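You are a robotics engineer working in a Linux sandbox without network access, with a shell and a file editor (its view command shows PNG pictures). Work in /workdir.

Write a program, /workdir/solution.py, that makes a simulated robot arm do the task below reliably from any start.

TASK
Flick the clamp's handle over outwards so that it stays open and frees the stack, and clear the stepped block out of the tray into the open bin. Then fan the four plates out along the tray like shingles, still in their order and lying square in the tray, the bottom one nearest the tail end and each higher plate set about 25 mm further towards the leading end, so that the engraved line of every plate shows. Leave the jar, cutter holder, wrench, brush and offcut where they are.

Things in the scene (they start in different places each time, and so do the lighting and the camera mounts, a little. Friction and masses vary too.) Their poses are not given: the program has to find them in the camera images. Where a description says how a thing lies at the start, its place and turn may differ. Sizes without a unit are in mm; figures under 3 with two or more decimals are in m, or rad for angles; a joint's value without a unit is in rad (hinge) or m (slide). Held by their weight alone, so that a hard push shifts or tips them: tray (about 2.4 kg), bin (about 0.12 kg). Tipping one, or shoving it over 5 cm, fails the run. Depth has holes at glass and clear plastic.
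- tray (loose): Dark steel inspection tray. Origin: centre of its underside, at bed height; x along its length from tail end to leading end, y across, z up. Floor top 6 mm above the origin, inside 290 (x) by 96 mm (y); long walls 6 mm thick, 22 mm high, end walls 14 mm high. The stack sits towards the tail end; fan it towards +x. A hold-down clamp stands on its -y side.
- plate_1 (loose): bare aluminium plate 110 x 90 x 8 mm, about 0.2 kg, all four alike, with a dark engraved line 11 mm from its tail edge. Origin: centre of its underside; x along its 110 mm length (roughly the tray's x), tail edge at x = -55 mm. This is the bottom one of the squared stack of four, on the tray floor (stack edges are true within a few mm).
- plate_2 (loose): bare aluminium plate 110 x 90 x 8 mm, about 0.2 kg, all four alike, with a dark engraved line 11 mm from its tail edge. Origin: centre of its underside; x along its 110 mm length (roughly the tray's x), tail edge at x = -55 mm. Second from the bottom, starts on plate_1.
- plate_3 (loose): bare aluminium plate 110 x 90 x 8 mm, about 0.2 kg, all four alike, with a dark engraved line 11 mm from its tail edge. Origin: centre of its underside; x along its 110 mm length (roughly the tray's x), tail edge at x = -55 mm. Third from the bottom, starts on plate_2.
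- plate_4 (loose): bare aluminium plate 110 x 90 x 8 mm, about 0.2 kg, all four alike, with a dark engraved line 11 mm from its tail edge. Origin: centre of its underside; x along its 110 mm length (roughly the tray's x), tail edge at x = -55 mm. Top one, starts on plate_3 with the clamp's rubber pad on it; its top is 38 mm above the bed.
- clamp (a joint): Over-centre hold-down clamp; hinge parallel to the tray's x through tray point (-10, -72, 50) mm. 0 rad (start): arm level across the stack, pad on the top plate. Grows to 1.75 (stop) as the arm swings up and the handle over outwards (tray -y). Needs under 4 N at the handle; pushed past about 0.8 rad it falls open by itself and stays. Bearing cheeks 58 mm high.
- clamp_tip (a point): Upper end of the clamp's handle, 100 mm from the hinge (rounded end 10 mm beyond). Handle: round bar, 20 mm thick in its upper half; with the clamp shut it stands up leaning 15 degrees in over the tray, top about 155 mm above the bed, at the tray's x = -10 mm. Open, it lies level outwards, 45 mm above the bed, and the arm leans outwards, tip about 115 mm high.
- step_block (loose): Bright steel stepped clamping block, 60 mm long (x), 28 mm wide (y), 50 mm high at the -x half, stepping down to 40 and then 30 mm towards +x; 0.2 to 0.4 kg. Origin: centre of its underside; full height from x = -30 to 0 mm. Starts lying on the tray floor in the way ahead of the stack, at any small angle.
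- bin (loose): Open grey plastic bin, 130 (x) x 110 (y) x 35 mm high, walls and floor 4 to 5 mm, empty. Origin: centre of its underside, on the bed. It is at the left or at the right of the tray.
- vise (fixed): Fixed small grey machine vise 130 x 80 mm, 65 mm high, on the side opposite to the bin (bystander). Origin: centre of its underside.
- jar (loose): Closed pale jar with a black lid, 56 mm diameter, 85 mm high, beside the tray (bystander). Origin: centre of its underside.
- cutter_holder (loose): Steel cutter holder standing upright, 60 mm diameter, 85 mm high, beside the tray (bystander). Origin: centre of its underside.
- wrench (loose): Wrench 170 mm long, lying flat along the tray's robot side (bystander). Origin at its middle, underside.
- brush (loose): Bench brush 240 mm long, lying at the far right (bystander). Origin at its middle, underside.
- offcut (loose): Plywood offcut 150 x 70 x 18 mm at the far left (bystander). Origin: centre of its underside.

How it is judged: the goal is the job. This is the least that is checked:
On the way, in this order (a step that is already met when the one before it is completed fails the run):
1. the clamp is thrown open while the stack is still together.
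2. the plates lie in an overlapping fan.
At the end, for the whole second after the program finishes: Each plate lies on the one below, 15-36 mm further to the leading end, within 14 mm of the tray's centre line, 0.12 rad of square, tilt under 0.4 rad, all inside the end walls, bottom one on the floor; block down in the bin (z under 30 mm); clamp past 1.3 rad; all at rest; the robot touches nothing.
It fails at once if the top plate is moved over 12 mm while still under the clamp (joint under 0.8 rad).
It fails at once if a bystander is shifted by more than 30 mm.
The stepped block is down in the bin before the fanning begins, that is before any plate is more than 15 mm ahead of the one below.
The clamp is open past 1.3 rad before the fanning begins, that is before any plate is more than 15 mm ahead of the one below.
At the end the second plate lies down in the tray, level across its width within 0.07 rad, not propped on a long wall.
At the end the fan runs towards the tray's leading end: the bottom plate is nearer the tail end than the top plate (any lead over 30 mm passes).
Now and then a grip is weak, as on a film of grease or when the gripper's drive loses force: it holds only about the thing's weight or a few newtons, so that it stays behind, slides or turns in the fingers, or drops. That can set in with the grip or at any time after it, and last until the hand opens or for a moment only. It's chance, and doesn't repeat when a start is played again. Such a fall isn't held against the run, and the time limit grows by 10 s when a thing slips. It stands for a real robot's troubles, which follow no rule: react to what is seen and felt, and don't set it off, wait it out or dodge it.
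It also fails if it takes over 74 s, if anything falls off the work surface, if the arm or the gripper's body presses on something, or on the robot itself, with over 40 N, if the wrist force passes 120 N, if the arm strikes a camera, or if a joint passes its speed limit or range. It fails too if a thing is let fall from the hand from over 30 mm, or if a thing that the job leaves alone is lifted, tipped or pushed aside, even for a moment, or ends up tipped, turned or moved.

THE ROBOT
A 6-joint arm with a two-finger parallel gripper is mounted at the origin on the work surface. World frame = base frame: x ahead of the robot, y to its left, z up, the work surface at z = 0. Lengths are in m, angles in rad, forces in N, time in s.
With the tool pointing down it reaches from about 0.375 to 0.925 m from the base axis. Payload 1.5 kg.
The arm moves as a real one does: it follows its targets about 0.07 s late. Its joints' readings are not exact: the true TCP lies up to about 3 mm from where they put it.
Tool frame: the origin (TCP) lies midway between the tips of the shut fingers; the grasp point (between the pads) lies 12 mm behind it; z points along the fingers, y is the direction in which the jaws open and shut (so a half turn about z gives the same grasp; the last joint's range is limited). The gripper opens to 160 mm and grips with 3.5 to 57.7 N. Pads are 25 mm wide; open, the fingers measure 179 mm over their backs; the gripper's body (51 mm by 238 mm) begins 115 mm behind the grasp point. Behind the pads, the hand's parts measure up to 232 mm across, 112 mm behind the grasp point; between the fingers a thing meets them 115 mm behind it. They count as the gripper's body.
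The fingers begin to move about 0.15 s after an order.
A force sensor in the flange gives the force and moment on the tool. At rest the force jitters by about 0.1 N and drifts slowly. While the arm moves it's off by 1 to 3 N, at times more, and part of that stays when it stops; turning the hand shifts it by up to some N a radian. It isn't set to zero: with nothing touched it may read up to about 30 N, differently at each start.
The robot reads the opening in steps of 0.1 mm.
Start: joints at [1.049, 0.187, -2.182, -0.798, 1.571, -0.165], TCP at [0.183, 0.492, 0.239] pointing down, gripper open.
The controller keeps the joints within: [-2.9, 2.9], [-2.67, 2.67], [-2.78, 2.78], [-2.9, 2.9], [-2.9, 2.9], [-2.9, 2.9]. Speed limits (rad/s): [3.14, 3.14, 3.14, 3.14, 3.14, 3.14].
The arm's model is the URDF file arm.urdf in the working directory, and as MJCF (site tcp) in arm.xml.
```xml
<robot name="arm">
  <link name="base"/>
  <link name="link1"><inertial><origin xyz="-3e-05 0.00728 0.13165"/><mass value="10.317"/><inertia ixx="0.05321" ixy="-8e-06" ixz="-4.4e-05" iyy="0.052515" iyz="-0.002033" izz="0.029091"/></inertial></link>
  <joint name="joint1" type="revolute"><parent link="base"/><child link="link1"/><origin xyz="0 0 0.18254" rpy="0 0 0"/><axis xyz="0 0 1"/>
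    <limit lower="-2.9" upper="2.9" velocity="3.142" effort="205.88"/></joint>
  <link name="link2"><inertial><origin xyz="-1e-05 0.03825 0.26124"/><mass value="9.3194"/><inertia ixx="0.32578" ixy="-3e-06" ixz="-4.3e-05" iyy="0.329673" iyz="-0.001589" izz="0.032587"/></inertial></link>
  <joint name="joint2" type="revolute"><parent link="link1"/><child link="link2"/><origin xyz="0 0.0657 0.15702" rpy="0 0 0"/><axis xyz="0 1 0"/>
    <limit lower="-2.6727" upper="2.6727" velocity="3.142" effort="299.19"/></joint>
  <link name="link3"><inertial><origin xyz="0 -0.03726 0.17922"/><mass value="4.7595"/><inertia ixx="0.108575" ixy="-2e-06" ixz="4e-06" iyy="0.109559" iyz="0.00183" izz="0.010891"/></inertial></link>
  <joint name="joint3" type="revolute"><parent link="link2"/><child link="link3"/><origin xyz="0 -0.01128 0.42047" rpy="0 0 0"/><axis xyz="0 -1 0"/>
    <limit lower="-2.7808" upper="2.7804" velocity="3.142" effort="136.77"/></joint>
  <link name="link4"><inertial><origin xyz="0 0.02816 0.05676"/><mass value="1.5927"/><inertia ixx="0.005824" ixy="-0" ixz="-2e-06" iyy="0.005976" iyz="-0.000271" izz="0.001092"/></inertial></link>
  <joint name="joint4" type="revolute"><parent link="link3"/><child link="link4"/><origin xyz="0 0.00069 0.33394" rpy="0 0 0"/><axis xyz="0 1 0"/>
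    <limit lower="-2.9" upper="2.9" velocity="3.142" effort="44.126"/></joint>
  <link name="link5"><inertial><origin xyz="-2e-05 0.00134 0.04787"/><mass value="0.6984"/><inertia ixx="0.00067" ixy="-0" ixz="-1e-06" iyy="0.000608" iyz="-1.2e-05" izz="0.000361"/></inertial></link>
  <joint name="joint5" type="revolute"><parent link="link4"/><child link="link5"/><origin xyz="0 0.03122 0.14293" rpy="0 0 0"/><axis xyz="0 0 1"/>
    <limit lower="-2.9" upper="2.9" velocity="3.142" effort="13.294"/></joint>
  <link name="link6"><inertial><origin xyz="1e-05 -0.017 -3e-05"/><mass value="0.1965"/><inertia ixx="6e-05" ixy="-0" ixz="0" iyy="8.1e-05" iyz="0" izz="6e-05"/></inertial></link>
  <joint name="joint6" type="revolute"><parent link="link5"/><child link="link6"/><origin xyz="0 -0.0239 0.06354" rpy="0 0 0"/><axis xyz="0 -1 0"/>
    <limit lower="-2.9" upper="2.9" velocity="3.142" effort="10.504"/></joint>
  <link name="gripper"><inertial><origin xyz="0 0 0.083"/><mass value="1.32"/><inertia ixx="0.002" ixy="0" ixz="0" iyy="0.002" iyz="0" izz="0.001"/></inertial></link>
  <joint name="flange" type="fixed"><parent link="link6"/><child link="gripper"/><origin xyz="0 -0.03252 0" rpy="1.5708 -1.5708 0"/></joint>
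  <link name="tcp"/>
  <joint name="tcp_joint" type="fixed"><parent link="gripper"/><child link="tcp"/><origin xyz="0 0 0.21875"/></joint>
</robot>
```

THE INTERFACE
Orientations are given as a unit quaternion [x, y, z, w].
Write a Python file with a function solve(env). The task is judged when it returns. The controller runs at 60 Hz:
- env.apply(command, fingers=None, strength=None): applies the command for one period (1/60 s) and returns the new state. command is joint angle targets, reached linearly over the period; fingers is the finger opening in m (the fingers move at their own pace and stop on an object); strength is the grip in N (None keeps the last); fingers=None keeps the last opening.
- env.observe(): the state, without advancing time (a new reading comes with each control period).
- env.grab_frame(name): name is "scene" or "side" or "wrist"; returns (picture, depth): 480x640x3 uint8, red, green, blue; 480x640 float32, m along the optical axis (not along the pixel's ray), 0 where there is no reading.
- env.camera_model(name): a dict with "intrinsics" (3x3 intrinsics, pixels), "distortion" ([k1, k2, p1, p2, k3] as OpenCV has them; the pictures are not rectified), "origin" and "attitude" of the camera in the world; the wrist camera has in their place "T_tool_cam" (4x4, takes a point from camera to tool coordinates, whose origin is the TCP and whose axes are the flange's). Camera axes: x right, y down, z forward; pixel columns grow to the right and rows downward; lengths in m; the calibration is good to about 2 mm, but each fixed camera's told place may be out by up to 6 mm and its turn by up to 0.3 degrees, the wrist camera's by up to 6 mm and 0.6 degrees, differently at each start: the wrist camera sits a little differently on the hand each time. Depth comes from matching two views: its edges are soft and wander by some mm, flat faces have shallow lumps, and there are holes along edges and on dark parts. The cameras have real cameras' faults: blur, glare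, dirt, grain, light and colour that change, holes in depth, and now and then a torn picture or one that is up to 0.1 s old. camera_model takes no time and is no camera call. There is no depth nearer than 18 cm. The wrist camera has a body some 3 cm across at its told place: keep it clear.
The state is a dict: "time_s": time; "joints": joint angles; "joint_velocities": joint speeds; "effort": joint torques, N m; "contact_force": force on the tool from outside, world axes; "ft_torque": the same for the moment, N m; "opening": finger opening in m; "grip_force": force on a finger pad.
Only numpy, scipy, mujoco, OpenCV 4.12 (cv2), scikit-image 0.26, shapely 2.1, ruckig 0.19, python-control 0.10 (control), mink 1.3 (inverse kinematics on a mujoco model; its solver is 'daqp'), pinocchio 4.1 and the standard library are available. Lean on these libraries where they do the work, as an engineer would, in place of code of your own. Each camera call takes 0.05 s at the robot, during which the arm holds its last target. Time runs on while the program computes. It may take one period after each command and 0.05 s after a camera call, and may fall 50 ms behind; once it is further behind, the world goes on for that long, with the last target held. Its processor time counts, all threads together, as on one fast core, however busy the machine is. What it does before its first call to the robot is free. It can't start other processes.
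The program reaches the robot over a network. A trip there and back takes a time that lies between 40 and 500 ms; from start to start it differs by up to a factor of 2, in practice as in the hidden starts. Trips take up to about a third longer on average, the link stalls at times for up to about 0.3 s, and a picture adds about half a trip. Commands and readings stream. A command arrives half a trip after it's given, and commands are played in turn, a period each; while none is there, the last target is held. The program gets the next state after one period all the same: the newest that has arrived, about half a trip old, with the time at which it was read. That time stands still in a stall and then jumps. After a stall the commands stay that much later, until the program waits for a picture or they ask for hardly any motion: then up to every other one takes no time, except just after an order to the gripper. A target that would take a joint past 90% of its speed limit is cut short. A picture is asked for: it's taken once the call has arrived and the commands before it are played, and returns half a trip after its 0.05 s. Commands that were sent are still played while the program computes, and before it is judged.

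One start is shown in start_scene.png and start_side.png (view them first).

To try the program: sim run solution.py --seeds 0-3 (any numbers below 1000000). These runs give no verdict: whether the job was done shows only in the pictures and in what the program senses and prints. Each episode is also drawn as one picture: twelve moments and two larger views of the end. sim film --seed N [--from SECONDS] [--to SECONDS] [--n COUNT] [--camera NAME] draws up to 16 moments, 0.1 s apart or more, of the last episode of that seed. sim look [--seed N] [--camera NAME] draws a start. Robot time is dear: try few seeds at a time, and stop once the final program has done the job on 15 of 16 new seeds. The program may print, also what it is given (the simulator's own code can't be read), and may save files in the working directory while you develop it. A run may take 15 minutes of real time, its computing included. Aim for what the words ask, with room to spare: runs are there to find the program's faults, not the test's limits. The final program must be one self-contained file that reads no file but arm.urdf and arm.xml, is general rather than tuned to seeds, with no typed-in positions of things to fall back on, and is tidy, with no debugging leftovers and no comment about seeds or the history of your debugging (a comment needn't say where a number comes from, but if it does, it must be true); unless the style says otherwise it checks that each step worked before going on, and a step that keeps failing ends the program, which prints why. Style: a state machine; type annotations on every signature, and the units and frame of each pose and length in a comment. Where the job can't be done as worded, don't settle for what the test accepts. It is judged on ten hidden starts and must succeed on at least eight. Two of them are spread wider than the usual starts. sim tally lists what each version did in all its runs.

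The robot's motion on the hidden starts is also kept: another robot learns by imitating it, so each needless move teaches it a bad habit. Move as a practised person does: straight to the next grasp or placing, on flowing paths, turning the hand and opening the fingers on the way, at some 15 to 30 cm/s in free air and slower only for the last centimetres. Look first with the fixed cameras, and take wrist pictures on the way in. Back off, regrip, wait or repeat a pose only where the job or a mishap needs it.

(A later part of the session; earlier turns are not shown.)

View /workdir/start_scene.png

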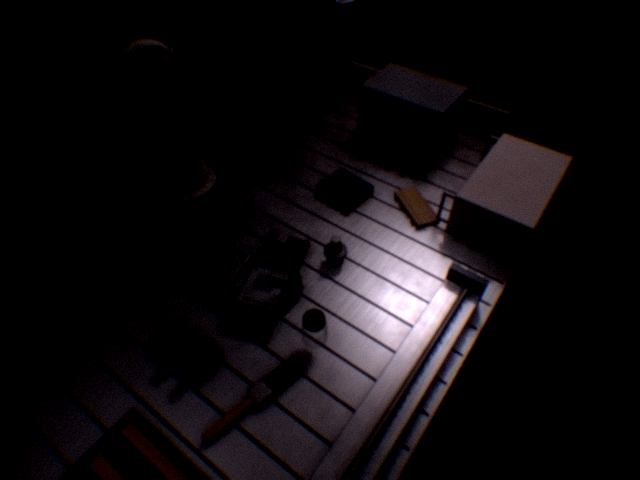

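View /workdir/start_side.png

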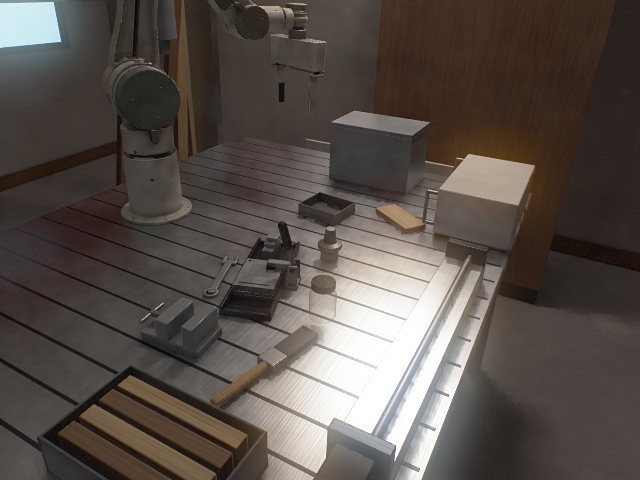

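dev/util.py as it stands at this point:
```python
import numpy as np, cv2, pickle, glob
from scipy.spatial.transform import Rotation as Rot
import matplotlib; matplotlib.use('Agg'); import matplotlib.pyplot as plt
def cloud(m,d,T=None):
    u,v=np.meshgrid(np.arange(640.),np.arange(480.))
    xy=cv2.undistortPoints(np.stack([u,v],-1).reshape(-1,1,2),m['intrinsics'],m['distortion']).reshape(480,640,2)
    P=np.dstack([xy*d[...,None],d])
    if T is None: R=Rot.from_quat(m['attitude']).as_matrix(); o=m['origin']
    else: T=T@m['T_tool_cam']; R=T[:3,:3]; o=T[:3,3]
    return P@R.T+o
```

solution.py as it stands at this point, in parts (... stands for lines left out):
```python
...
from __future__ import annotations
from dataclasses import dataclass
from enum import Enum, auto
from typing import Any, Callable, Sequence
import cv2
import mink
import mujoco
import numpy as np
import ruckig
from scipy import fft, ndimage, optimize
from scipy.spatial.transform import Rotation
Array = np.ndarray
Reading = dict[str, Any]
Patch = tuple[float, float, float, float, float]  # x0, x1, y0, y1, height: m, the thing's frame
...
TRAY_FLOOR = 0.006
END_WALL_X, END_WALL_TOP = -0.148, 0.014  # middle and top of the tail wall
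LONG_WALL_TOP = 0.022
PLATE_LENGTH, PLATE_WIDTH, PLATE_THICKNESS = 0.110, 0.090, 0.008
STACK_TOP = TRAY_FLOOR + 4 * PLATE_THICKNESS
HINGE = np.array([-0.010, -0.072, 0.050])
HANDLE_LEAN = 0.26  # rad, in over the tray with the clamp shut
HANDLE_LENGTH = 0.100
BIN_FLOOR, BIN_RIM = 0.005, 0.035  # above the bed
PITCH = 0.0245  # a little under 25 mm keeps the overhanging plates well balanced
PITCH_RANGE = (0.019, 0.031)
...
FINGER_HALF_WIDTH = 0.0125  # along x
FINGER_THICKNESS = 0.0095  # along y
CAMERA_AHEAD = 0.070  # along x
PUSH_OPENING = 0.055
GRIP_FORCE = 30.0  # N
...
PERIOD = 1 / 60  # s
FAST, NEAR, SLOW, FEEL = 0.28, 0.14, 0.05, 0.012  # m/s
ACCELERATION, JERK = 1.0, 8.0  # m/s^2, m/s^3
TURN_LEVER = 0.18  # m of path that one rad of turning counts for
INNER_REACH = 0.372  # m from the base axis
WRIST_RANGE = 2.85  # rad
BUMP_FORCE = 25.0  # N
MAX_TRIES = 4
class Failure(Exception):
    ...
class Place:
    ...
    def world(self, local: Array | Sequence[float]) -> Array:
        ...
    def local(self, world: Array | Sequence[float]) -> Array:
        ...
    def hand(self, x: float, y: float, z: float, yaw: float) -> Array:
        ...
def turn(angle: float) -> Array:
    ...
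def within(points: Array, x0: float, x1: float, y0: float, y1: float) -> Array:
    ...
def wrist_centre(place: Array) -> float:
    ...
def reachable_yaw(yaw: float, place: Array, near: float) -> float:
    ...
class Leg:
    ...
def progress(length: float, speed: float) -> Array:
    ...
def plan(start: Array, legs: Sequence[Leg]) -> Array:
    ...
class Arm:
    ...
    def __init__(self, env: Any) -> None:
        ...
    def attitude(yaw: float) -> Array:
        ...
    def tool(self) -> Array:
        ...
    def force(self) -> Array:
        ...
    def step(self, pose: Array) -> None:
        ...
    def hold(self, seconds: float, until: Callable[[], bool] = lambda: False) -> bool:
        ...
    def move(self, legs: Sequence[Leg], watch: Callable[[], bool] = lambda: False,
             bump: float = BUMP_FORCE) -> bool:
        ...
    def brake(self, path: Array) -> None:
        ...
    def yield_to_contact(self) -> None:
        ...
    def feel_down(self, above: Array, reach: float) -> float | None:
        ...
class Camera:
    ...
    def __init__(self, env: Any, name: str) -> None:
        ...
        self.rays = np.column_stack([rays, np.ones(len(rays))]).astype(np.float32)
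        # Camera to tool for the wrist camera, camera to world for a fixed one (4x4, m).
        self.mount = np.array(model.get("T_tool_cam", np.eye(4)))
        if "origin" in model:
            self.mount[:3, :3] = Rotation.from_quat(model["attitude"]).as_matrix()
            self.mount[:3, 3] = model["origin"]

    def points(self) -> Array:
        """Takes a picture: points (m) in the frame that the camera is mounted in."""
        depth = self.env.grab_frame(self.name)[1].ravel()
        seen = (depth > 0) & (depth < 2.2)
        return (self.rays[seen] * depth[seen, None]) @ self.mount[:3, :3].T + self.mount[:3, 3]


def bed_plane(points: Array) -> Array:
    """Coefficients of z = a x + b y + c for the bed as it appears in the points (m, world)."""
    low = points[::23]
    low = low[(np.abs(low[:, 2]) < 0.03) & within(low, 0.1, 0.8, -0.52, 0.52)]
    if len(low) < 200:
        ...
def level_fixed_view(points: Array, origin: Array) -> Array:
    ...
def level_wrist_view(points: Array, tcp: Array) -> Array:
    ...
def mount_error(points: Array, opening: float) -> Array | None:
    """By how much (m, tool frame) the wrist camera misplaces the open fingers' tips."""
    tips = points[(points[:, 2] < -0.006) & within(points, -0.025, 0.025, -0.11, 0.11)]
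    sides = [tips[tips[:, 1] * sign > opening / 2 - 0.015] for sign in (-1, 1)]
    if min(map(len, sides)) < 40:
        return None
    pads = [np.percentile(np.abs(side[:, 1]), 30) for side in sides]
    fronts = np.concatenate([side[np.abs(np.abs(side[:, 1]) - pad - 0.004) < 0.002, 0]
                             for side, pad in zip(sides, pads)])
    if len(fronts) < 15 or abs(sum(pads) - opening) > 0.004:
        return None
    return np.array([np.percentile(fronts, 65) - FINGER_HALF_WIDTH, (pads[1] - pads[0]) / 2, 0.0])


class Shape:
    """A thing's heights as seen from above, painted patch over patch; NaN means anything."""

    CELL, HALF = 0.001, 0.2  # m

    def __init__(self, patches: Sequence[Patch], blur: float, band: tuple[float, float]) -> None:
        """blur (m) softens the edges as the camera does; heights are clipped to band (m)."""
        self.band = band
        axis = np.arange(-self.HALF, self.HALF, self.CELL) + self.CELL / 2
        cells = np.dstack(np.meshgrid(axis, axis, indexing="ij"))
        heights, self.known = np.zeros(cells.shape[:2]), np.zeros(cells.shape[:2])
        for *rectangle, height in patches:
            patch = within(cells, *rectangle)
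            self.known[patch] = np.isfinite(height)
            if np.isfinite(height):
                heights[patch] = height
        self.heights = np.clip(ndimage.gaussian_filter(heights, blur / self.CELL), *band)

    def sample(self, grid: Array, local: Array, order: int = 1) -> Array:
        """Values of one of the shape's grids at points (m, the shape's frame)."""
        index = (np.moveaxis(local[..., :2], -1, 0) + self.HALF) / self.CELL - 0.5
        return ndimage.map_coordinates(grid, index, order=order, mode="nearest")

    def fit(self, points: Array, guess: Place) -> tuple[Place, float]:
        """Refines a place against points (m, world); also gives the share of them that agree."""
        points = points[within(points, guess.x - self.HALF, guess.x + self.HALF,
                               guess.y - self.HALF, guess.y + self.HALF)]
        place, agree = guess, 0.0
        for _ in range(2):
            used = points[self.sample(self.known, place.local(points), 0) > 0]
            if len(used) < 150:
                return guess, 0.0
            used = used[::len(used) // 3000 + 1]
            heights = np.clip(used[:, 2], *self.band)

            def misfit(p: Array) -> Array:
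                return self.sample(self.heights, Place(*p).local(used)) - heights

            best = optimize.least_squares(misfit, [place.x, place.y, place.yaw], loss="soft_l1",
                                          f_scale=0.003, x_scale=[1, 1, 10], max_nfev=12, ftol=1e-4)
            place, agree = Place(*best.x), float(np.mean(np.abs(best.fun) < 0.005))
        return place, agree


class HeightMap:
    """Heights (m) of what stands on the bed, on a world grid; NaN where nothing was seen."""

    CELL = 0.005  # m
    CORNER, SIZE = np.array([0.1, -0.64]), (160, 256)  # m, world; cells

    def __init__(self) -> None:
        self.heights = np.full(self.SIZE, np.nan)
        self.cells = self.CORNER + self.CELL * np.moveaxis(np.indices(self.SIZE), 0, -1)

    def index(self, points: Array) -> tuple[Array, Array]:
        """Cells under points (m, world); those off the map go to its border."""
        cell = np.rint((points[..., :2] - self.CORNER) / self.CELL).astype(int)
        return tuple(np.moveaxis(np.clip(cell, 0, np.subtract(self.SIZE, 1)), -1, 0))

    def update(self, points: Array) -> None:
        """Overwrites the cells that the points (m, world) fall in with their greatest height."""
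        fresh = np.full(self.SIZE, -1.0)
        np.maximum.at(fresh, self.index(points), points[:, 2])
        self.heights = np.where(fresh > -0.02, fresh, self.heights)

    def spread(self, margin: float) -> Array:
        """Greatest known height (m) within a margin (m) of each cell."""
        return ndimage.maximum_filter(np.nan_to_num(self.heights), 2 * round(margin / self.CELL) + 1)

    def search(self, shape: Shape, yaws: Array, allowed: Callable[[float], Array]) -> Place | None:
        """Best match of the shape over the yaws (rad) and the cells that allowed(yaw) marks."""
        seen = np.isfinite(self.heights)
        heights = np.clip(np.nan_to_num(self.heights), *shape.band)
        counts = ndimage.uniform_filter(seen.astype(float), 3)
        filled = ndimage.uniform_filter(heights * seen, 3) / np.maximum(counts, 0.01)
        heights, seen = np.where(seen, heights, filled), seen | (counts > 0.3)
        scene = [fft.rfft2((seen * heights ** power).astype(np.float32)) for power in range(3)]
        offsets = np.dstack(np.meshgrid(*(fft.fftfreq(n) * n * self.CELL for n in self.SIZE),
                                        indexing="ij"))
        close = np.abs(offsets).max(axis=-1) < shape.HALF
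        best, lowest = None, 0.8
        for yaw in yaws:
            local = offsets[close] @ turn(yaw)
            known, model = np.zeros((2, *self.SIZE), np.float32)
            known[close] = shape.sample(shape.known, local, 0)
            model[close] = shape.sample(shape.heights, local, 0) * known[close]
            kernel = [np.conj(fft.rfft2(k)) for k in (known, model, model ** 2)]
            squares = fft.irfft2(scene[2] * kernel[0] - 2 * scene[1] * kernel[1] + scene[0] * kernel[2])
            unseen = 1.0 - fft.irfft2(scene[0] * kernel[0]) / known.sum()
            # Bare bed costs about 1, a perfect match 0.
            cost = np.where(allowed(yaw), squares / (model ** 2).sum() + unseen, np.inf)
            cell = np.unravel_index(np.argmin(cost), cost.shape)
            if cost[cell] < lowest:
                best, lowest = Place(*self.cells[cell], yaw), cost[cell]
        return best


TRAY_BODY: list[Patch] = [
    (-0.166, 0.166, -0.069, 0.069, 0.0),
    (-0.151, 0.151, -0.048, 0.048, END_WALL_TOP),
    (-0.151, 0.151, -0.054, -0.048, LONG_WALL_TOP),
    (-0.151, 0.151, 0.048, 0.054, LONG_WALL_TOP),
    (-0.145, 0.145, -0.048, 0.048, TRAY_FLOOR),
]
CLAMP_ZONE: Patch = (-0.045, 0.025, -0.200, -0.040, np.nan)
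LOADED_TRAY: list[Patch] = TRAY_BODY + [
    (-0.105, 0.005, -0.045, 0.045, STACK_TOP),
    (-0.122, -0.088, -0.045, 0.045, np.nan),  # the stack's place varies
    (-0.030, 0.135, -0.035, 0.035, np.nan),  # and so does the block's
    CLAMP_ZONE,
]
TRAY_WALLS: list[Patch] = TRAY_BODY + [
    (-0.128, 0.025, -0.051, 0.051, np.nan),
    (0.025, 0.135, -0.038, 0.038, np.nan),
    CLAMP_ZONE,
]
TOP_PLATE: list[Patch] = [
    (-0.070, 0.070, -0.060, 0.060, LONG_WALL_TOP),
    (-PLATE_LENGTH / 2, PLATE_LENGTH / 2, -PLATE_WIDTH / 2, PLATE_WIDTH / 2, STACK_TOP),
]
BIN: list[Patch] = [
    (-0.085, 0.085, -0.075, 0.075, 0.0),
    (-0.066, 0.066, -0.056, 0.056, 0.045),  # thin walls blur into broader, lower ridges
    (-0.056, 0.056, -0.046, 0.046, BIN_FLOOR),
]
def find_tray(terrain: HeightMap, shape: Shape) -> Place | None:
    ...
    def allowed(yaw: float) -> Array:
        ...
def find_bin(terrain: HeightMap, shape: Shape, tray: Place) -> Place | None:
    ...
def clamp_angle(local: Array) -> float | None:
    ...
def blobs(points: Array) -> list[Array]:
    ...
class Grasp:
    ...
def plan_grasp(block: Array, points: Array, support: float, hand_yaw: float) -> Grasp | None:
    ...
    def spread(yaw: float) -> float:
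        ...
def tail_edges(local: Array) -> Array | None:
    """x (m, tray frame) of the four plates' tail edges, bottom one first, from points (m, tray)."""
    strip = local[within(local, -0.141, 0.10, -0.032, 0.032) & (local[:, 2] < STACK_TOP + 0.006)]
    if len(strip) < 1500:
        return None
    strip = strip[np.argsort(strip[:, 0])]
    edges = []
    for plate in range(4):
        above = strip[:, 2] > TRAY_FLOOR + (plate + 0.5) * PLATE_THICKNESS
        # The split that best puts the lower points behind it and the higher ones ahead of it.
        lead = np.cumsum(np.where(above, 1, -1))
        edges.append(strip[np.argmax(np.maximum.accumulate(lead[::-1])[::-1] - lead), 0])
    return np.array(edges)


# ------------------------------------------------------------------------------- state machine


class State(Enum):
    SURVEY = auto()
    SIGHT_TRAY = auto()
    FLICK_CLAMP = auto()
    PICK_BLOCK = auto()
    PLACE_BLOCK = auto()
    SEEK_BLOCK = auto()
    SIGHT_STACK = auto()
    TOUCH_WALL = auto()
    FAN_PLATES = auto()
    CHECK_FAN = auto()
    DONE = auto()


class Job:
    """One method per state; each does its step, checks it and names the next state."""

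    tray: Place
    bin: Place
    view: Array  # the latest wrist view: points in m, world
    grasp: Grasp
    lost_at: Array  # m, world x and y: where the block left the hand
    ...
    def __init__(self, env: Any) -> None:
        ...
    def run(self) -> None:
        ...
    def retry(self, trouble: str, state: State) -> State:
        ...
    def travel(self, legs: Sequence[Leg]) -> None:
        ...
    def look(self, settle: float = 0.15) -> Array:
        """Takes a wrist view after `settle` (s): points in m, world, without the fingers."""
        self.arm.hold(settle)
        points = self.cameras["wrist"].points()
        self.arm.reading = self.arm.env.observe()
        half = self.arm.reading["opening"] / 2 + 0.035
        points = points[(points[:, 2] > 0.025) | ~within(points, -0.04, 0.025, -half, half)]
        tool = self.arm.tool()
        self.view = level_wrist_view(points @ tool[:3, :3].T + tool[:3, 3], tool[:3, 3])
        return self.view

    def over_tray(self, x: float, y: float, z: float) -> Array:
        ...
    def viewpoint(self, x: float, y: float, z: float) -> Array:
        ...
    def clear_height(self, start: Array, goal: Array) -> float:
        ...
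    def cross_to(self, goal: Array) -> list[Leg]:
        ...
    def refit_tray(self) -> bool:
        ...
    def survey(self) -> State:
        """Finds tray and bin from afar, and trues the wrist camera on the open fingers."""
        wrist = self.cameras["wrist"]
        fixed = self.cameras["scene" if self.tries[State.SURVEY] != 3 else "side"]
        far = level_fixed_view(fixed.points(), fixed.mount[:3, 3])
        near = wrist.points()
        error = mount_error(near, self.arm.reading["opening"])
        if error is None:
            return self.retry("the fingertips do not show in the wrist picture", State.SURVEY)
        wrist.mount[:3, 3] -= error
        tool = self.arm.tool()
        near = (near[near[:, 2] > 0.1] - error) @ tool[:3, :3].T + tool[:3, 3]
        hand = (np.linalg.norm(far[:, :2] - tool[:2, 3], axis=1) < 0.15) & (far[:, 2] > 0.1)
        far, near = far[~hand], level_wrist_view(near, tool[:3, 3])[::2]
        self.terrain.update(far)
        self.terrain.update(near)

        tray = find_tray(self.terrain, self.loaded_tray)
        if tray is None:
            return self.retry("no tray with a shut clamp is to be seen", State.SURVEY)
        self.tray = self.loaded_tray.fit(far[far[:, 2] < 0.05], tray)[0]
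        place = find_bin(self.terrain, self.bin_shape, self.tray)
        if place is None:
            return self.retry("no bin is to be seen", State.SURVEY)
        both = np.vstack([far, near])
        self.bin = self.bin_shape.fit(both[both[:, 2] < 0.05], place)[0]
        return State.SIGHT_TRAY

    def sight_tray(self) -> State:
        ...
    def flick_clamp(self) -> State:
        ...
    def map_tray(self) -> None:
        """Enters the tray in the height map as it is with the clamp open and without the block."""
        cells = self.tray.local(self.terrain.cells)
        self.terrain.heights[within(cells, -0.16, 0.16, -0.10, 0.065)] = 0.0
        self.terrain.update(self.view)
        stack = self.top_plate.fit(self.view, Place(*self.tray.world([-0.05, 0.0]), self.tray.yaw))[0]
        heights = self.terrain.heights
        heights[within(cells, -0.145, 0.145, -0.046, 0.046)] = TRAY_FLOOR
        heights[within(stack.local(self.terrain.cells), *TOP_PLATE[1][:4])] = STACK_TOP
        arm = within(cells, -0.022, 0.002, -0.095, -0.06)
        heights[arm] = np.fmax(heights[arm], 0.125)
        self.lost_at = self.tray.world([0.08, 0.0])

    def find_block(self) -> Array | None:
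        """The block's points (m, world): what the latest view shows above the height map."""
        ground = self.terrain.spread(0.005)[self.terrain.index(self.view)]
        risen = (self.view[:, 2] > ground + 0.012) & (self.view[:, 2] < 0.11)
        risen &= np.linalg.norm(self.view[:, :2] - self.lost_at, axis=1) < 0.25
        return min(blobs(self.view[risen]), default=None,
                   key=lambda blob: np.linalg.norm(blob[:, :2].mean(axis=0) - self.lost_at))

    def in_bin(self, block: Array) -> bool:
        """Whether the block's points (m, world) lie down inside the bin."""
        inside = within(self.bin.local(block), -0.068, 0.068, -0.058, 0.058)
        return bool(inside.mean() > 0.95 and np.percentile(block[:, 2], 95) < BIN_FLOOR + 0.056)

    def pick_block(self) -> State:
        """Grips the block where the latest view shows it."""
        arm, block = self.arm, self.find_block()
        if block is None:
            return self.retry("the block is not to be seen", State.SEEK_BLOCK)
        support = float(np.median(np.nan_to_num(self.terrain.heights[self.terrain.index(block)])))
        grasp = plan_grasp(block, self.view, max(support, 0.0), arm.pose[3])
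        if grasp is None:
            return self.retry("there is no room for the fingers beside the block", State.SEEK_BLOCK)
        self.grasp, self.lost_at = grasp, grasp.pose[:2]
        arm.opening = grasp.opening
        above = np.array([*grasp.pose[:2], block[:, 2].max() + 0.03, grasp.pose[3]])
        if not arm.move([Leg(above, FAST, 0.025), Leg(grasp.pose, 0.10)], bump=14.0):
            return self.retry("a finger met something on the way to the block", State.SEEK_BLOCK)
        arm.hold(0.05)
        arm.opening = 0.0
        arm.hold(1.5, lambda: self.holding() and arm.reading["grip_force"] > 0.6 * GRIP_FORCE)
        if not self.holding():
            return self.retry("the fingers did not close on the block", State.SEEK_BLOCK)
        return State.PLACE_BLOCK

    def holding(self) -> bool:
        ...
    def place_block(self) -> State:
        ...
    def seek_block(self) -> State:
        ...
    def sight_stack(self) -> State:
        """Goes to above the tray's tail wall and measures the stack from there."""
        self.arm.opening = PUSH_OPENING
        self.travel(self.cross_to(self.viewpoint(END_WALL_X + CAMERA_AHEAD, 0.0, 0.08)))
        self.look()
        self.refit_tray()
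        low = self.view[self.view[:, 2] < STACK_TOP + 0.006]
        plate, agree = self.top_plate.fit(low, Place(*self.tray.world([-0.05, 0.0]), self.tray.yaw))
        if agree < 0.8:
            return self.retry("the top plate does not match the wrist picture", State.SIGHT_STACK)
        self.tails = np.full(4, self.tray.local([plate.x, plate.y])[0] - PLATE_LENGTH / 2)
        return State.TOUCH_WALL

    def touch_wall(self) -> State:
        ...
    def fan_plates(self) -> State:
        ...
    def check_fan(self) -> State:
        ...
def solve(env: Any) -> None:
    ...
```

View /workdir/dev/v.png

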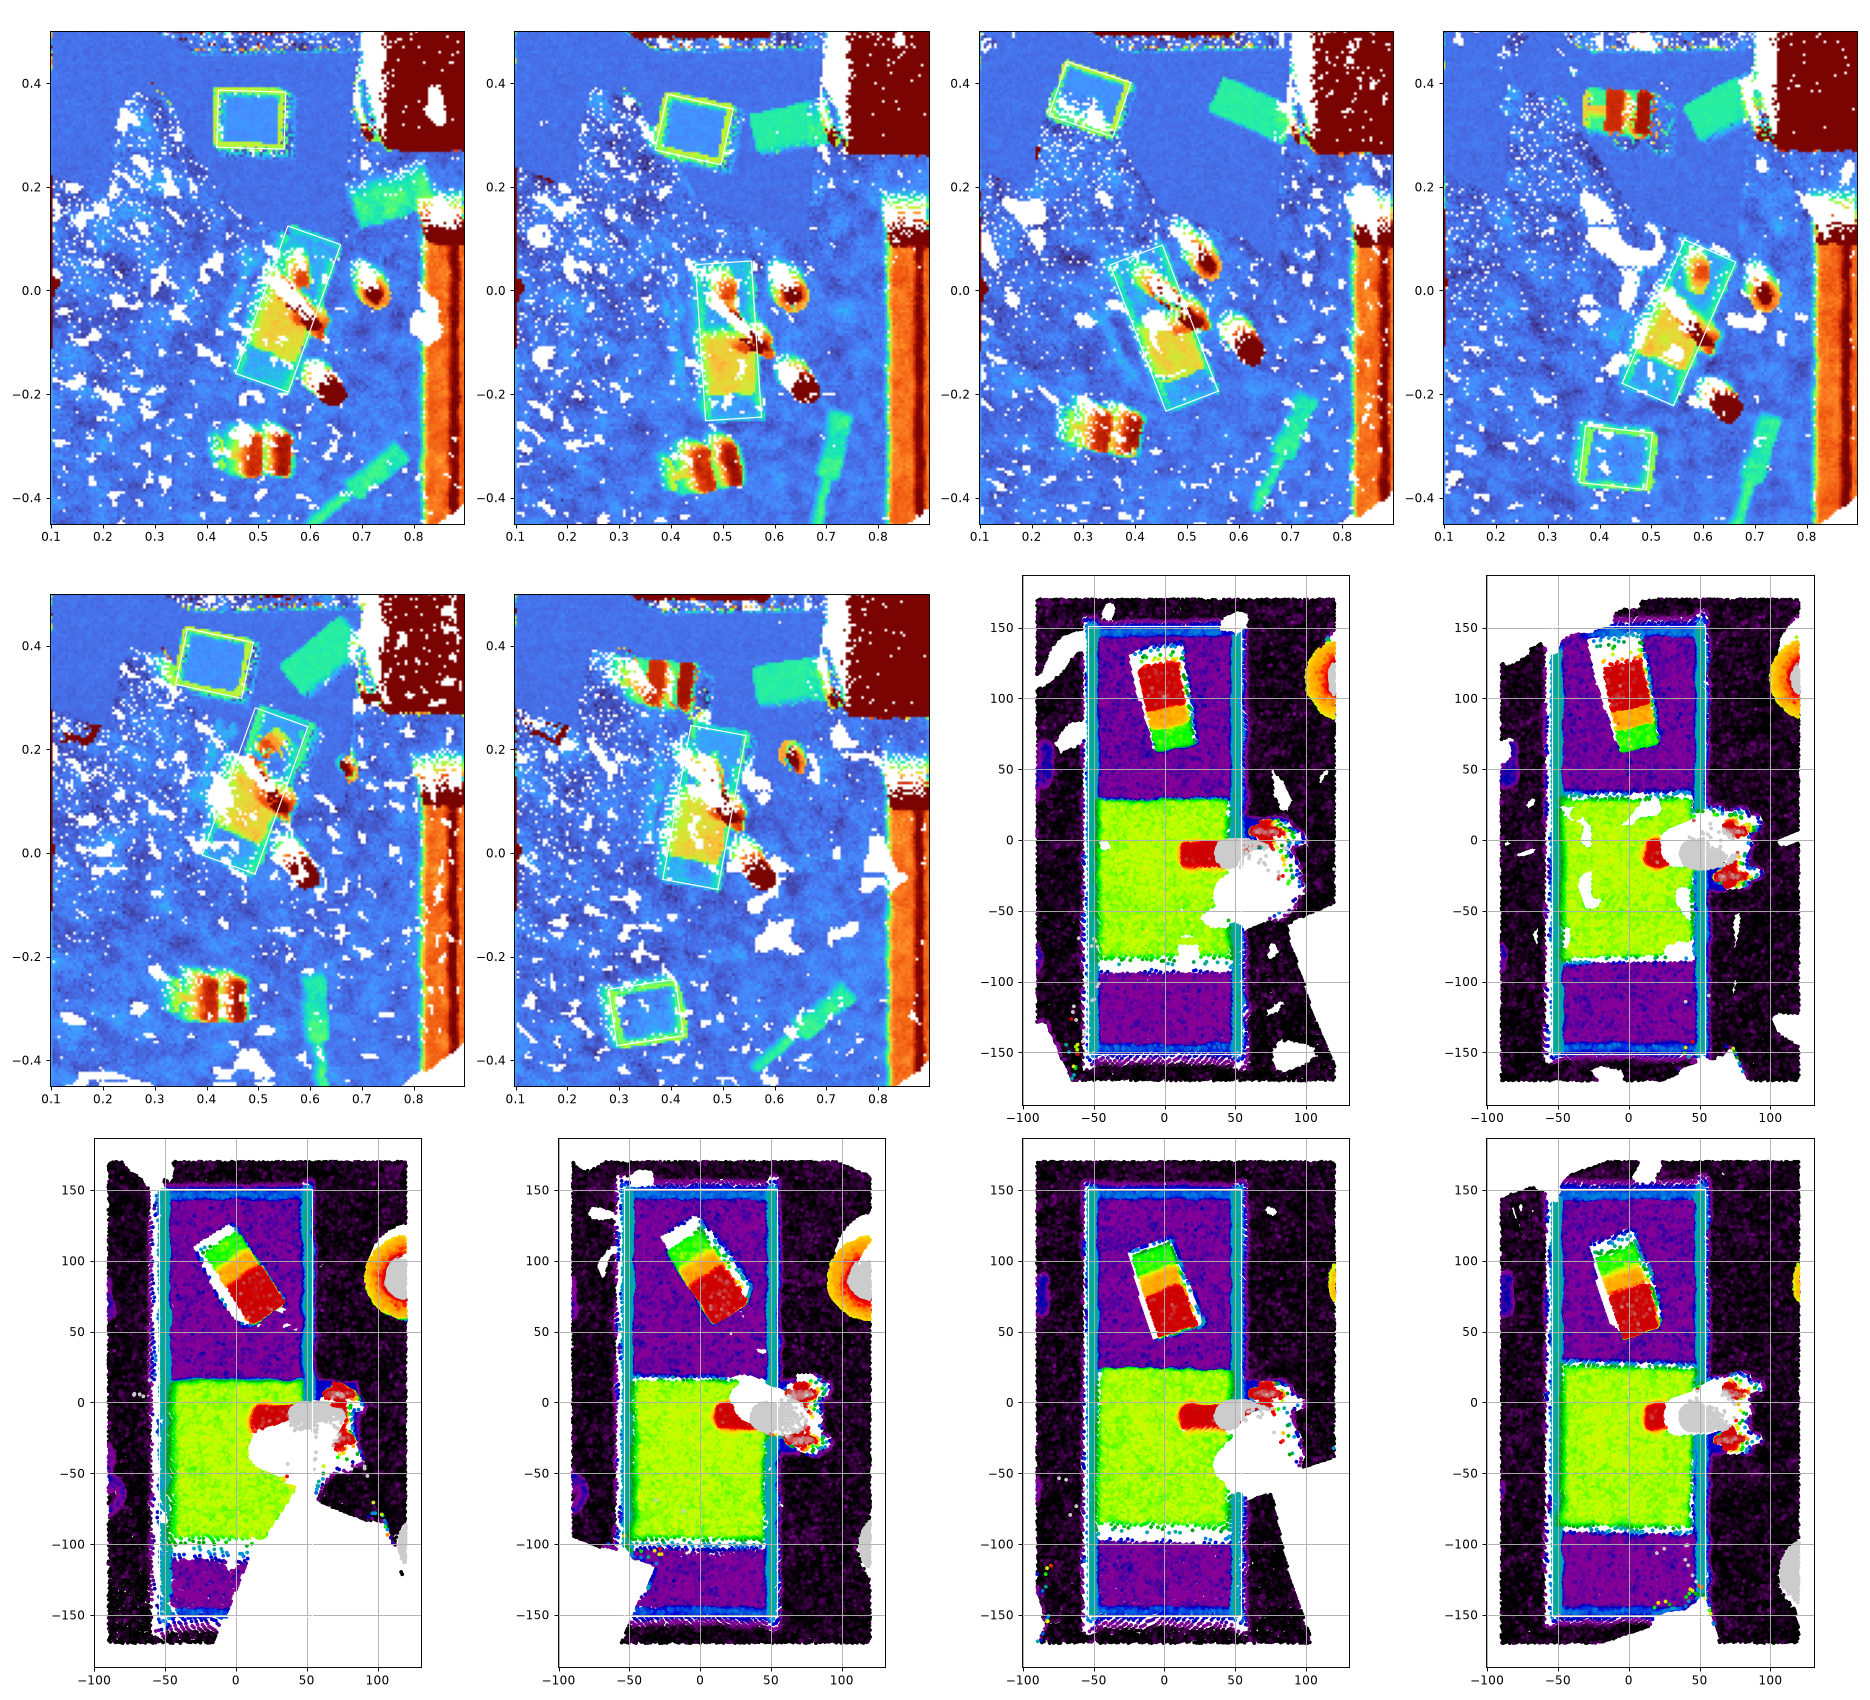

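```bash
cd /workdir; python - <<'E'
s=open('solution.py').read()
s=s.replace('''    (-0.105, 0.005, -0.045, 0.045, STACK_TOP),
    (-0.122, -0.088, -0.045, 0.045, np.nan),  # the stack's place varies
    (-0.030, 0.135, -0.035, 0.035, np.nan),  # and so does the block's
''','''    (-0.090, 0.020, -0.045, 0.045, STACK_TOP),
    (-0.110, -0.075, -0.045, 0.045, np.nan),  # the stack's place varies
    (0.000, 0.135, -0.038, 0.038, np.nan),  # and so does the block's
''')
s=s.replace('''(-0.128, 0.025, -0.051''','(-0.120, 0.040, -0.051').replace('(0.025, 0.135, -0.038, 0.038, np.nan)','(0.040, 0.138, -0.038, 0.038, np.nan)')
s=s.replace('[-0.05, 0.0]','[-0.035, 0.0]')
s=s.replace('''        """Takes a picture: points (m) in the frame that the camera is mounted in."""
        depth = self.env.grab_frame(self.name)[1].ravel()
        seen = (depth > 0) & (depth < 2.2)
        return (self.rays[seen] * depth[seen, None]) @ self.mount[:3, :3].T + self.mount[:3, 3]
''','''        """Takes a picture: points (m) in the frame that the camera is mounted in.

        Also gives a mask of those that lie on a face and not in the smear of a depth edge.
        """
        depth = self.env.grab_frame(self.name)[1]
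        seen = (depth > 0) & (depth < 2.2)
        kernel = np.ones((3, 3), np.uint8)
        jump = cv2.dilate(depth, kernel) - cv2.erode(np.where(seen, depth, np.float32(9)), kernel)
        points = self.rays[seen.ravel()] * depth[seen][:, None]
        return points @ self.mount[:3, :3].T + self.mount[:3, 3], jump[seen] < 0.008
''').replace('def points(self) -> Array:','def points(self) -> tuple[Array, Array]:')
s=s.replace('fixed.points(),','fixed.points()[0],').replace('near = wrist.points()','near = wrist.points()[0]')
s=s.replace('points = self.cameras["wrist"].points()','points, on_face = self.cameras["wrist"].points()')
s=s.replace('''        points = points[(points[:, 2] > 0.025) | ~within(points, -0.04, 0.025, -half, half)]
''','''        keep = (points[:, 2] > 0.025) | ~within(points, -0.04, 0.025, -half, half)
''').replace('''level_wrist_view(points @ tool[:3, :3].T + tool[:3, 3], tool[:3, 3])
''','''level_wrist_view(points[keep] @ tool[:3, :3].T + tool[:3, 3], tool[:3, 3])
        self.faces = self.view[on_face[keep]]
''')
s=s.replace('''    grasp: Grasp
    lost''','''    faces: Array  # the same without the smear at depth edges
    grasp: Grasp
    lost''')
a=s.index('        ground = self.terrain.spread(0.005)'); b=s.index('    def in_bin')
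s=s[:a]+s[a:b].replace('self.view','self.faces')+s[b:]
s=s.replace('plan_grasp(block, self.view,','plan_grasp(block, self.faces,').replace('''        self.terrain.update(self.view)''','''        self.terrain.update(self.faces)''')
open('solution.py','w').write(s)
E
cat > dev/rec_tail.py <<'E'

_solve=solve
def solve(env):
    import pickle, traceback
    out={'frames':[],'log':[]}
    for n in ('scene','side','wrist'): out[n+'_m']=env.camera_model(n)
    class W:
        def observe(s): return env.observe()
        def camera_model(s,n): return env.camera_model(n)
        def apply(s,q,f=None,g=None):
            r=env.apply(q,f,g); out['log'].append((q,f,r)); return r
        def grab_frame(s,n):
            f=env.grab_frame(n); out['frames'].append((n,f,env.observe(),len(out['log']))); return f
    jobs=[]; init=Job.__init__
    def init2(self,e): init(self,e); jobs.append(self)
    Job.__init__=init2
    try: _solve(W())
    except Exception: traceback.print_exc(); print(traceback.format_exc())
    J=jobs[0]
    out['job']={k:(vars(v) if hasattr(v,'__dict__') else v) for k,v in vars(J).items() if k in('tray','bin','grasp','tails','z_offset')}
    out['mount']=J.cameras['wrist'].mount; out['terrain']=J.terrain.heights
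    name='data/r_%d.pkl'%(out['scene_m']['origin'][0]*1e5); print(name,{k:out['job'].get(k) for k in('grasp','z_offset')})
    pickle.dump(out,open(name,'wb'))
E
cat > dev/go.sh <<'E'
cd /workdir; cat solution.py dev/rec_tail.py $2 > dev/rec.py; sim run dev/rec.py --seeds $1
E
bash dev/go.sh 0-1
```

```text
seed 0: ran (21.97 s, 0.45 s of it while the program computed)
  peaks (forces smoothed over 0.04 s; joint_speed as a share of its limit): {'wrist_N': 14.88, 'joint_speed': 0.27}
  printed:
      0.0 s  SURVEY
      0.0 s  SIGHT_TRAY
      3.6 s  FLICK_CLAMP
      6.4 s  PICK_BLOCK
      8.4 s  PLACE_BLOCK
     11.5 s  SEEK_BLOCK
     12.8 s  SIGHT_STACK
     14.1 s  TOUCH_WALL
     15.6 s  FAN_PLATES
     20.3 s  CHECK_FAN
    [-0.08112408 -0.08112408 -0.08112408 -0.08112408] [-0.08249837 -0.05511739 -0.03202966 -0.00659825] [0.02738098 0.02308773 0.02543141] -0.0005121654935387899
    Done: the clamp is open, the block is in the bin and the plates are fanned.
    data/r_95654.pkl {'grasp': {'pose': array([0.59652169, 0.02658549, 0.01691879, 1.39089354]), 'width': np.float64(0.025675253227068394), 'opening': np.float64(0.049675253227068394), 'hang': np.float64(0.010918790071868625)}, 'z_offset': -0.0005121654935387899}
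seed 1: ran (23.92 s, 0.53 s of it while the program computed)
  peaks (forces smoothed over 0.04 s; joint_speed as a share of its limit): {'wrist_N': 15.28, 'joint_speed': 0.45}
  printed:
      0.0 s  SURVEY
      0.0 s  SIGHT_TRAY
      3.5 s  FLICK_CLAMP
      6.3 s  PICK_BLOCK
      8.2 s  PLACE_BLOCK
     12.0 s  SEEK_BLOCK
     13.2 s  SIGHT_STACK
     16.4 s  TOUCH_WALL
     17.8 s  FAN_PLATES
     22.3 s  CHECK_FAN
    [-0.09353776 -0.09353776 -0.09353776 -0.09353776] [-0.09253989 -0.06794475 -0.04292098 -0.01826048] [0.02459514 0.02502378 0.0246605 ] -0.0006454169412397504
    Done: the clamp is open, the block is in the bin and the plates are fanned.
    data/r_95933.pkl {'grasp': {'pose': array([0.42890288, 0.00904177, 0.01702405, 2.54656743]), 'width': np.float64(0.025336253680606487), 'opening': np.float64(0.049336253680606484), 'hang': np.float64(0.011024052981003644)}, 'z_offset': -0.0006454169412397504}
seed 0 drawn, picture: /workdir/pics/film_11_0.png
seed 1 drawn, picture: /workdir/pics/film_11_1.png
2 run
```

View /workdir/pics/film_11_1.png

```bash
cd /workdir/dev; cat > show.py <<'E'
from util import *
import mujoco,mink,sys
m=mujoco.MjModel.from_xml_path('../arm.xml'); c=mink.Configuration(m)
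def fk(q): c.update(q); return c.get_transform_frame_to_world('tcp','site').as_matrix()
D=pickle.load(open(f'../data/r_{sys.argv[1]}.pkl','rb'))
F=[f for f in D['frames'] if f[0]=='wrist'][1:]
n=len(F); fig=plt.figure(figsize=(22,17)); gs=fig.add_gridspec(5,n,height_ratios=[1.6,1.6,1,1,1])
for k,(nm,(im,d),s,i) in enumerate(F):
    P=cloud(D['wrist_m'],d,fk(s['joints']))
    fig.add_subplot(gs[0,k]).imshow(im[40:380,150:490]); fig.add_subplot(gs[1,k]).imshow(np.where(d>0,P[...,2],np.nan)[40:380,150:490],vmin=-.01,vmax=.07,cmap='turbo')
t=np.array([l[2]['time_s'] for l in D['log']]); X=np.array([fk(l[2]['joints'])[:3,3] for l in D['log']]); C=np.array([fk(l[0])[:3,3] for l in D['log']])
f=np.array([l[2]['contact_force'] for l in D['log']])
a=fig.add_subplot(gs[2,:]); a.plot(t,X[:,2],t,C[:,2],t,[l[2]['opening'] for l in D['log']]); a.plot(t[1:],np.linalg.norm(np.diff(C,axis=0),axis=1)*60,'k'); a.grid()
a=fig.add_subplot(gs[3,:]); a.plot(t,f-f[0]); a.grid()
a=fig.add_subplot(gs[4,:]); a.plot(t,(X-C)[:,2]*1e3,t,[l[2]['grip_force']/10 for l in D['log']]); a.set_ylim(-4,4); a.grid()
plt.tight_layout(); plt.savefig('v.png',dpi=85)
E
python show.py 95654
```

View /workdir/dev/v.png

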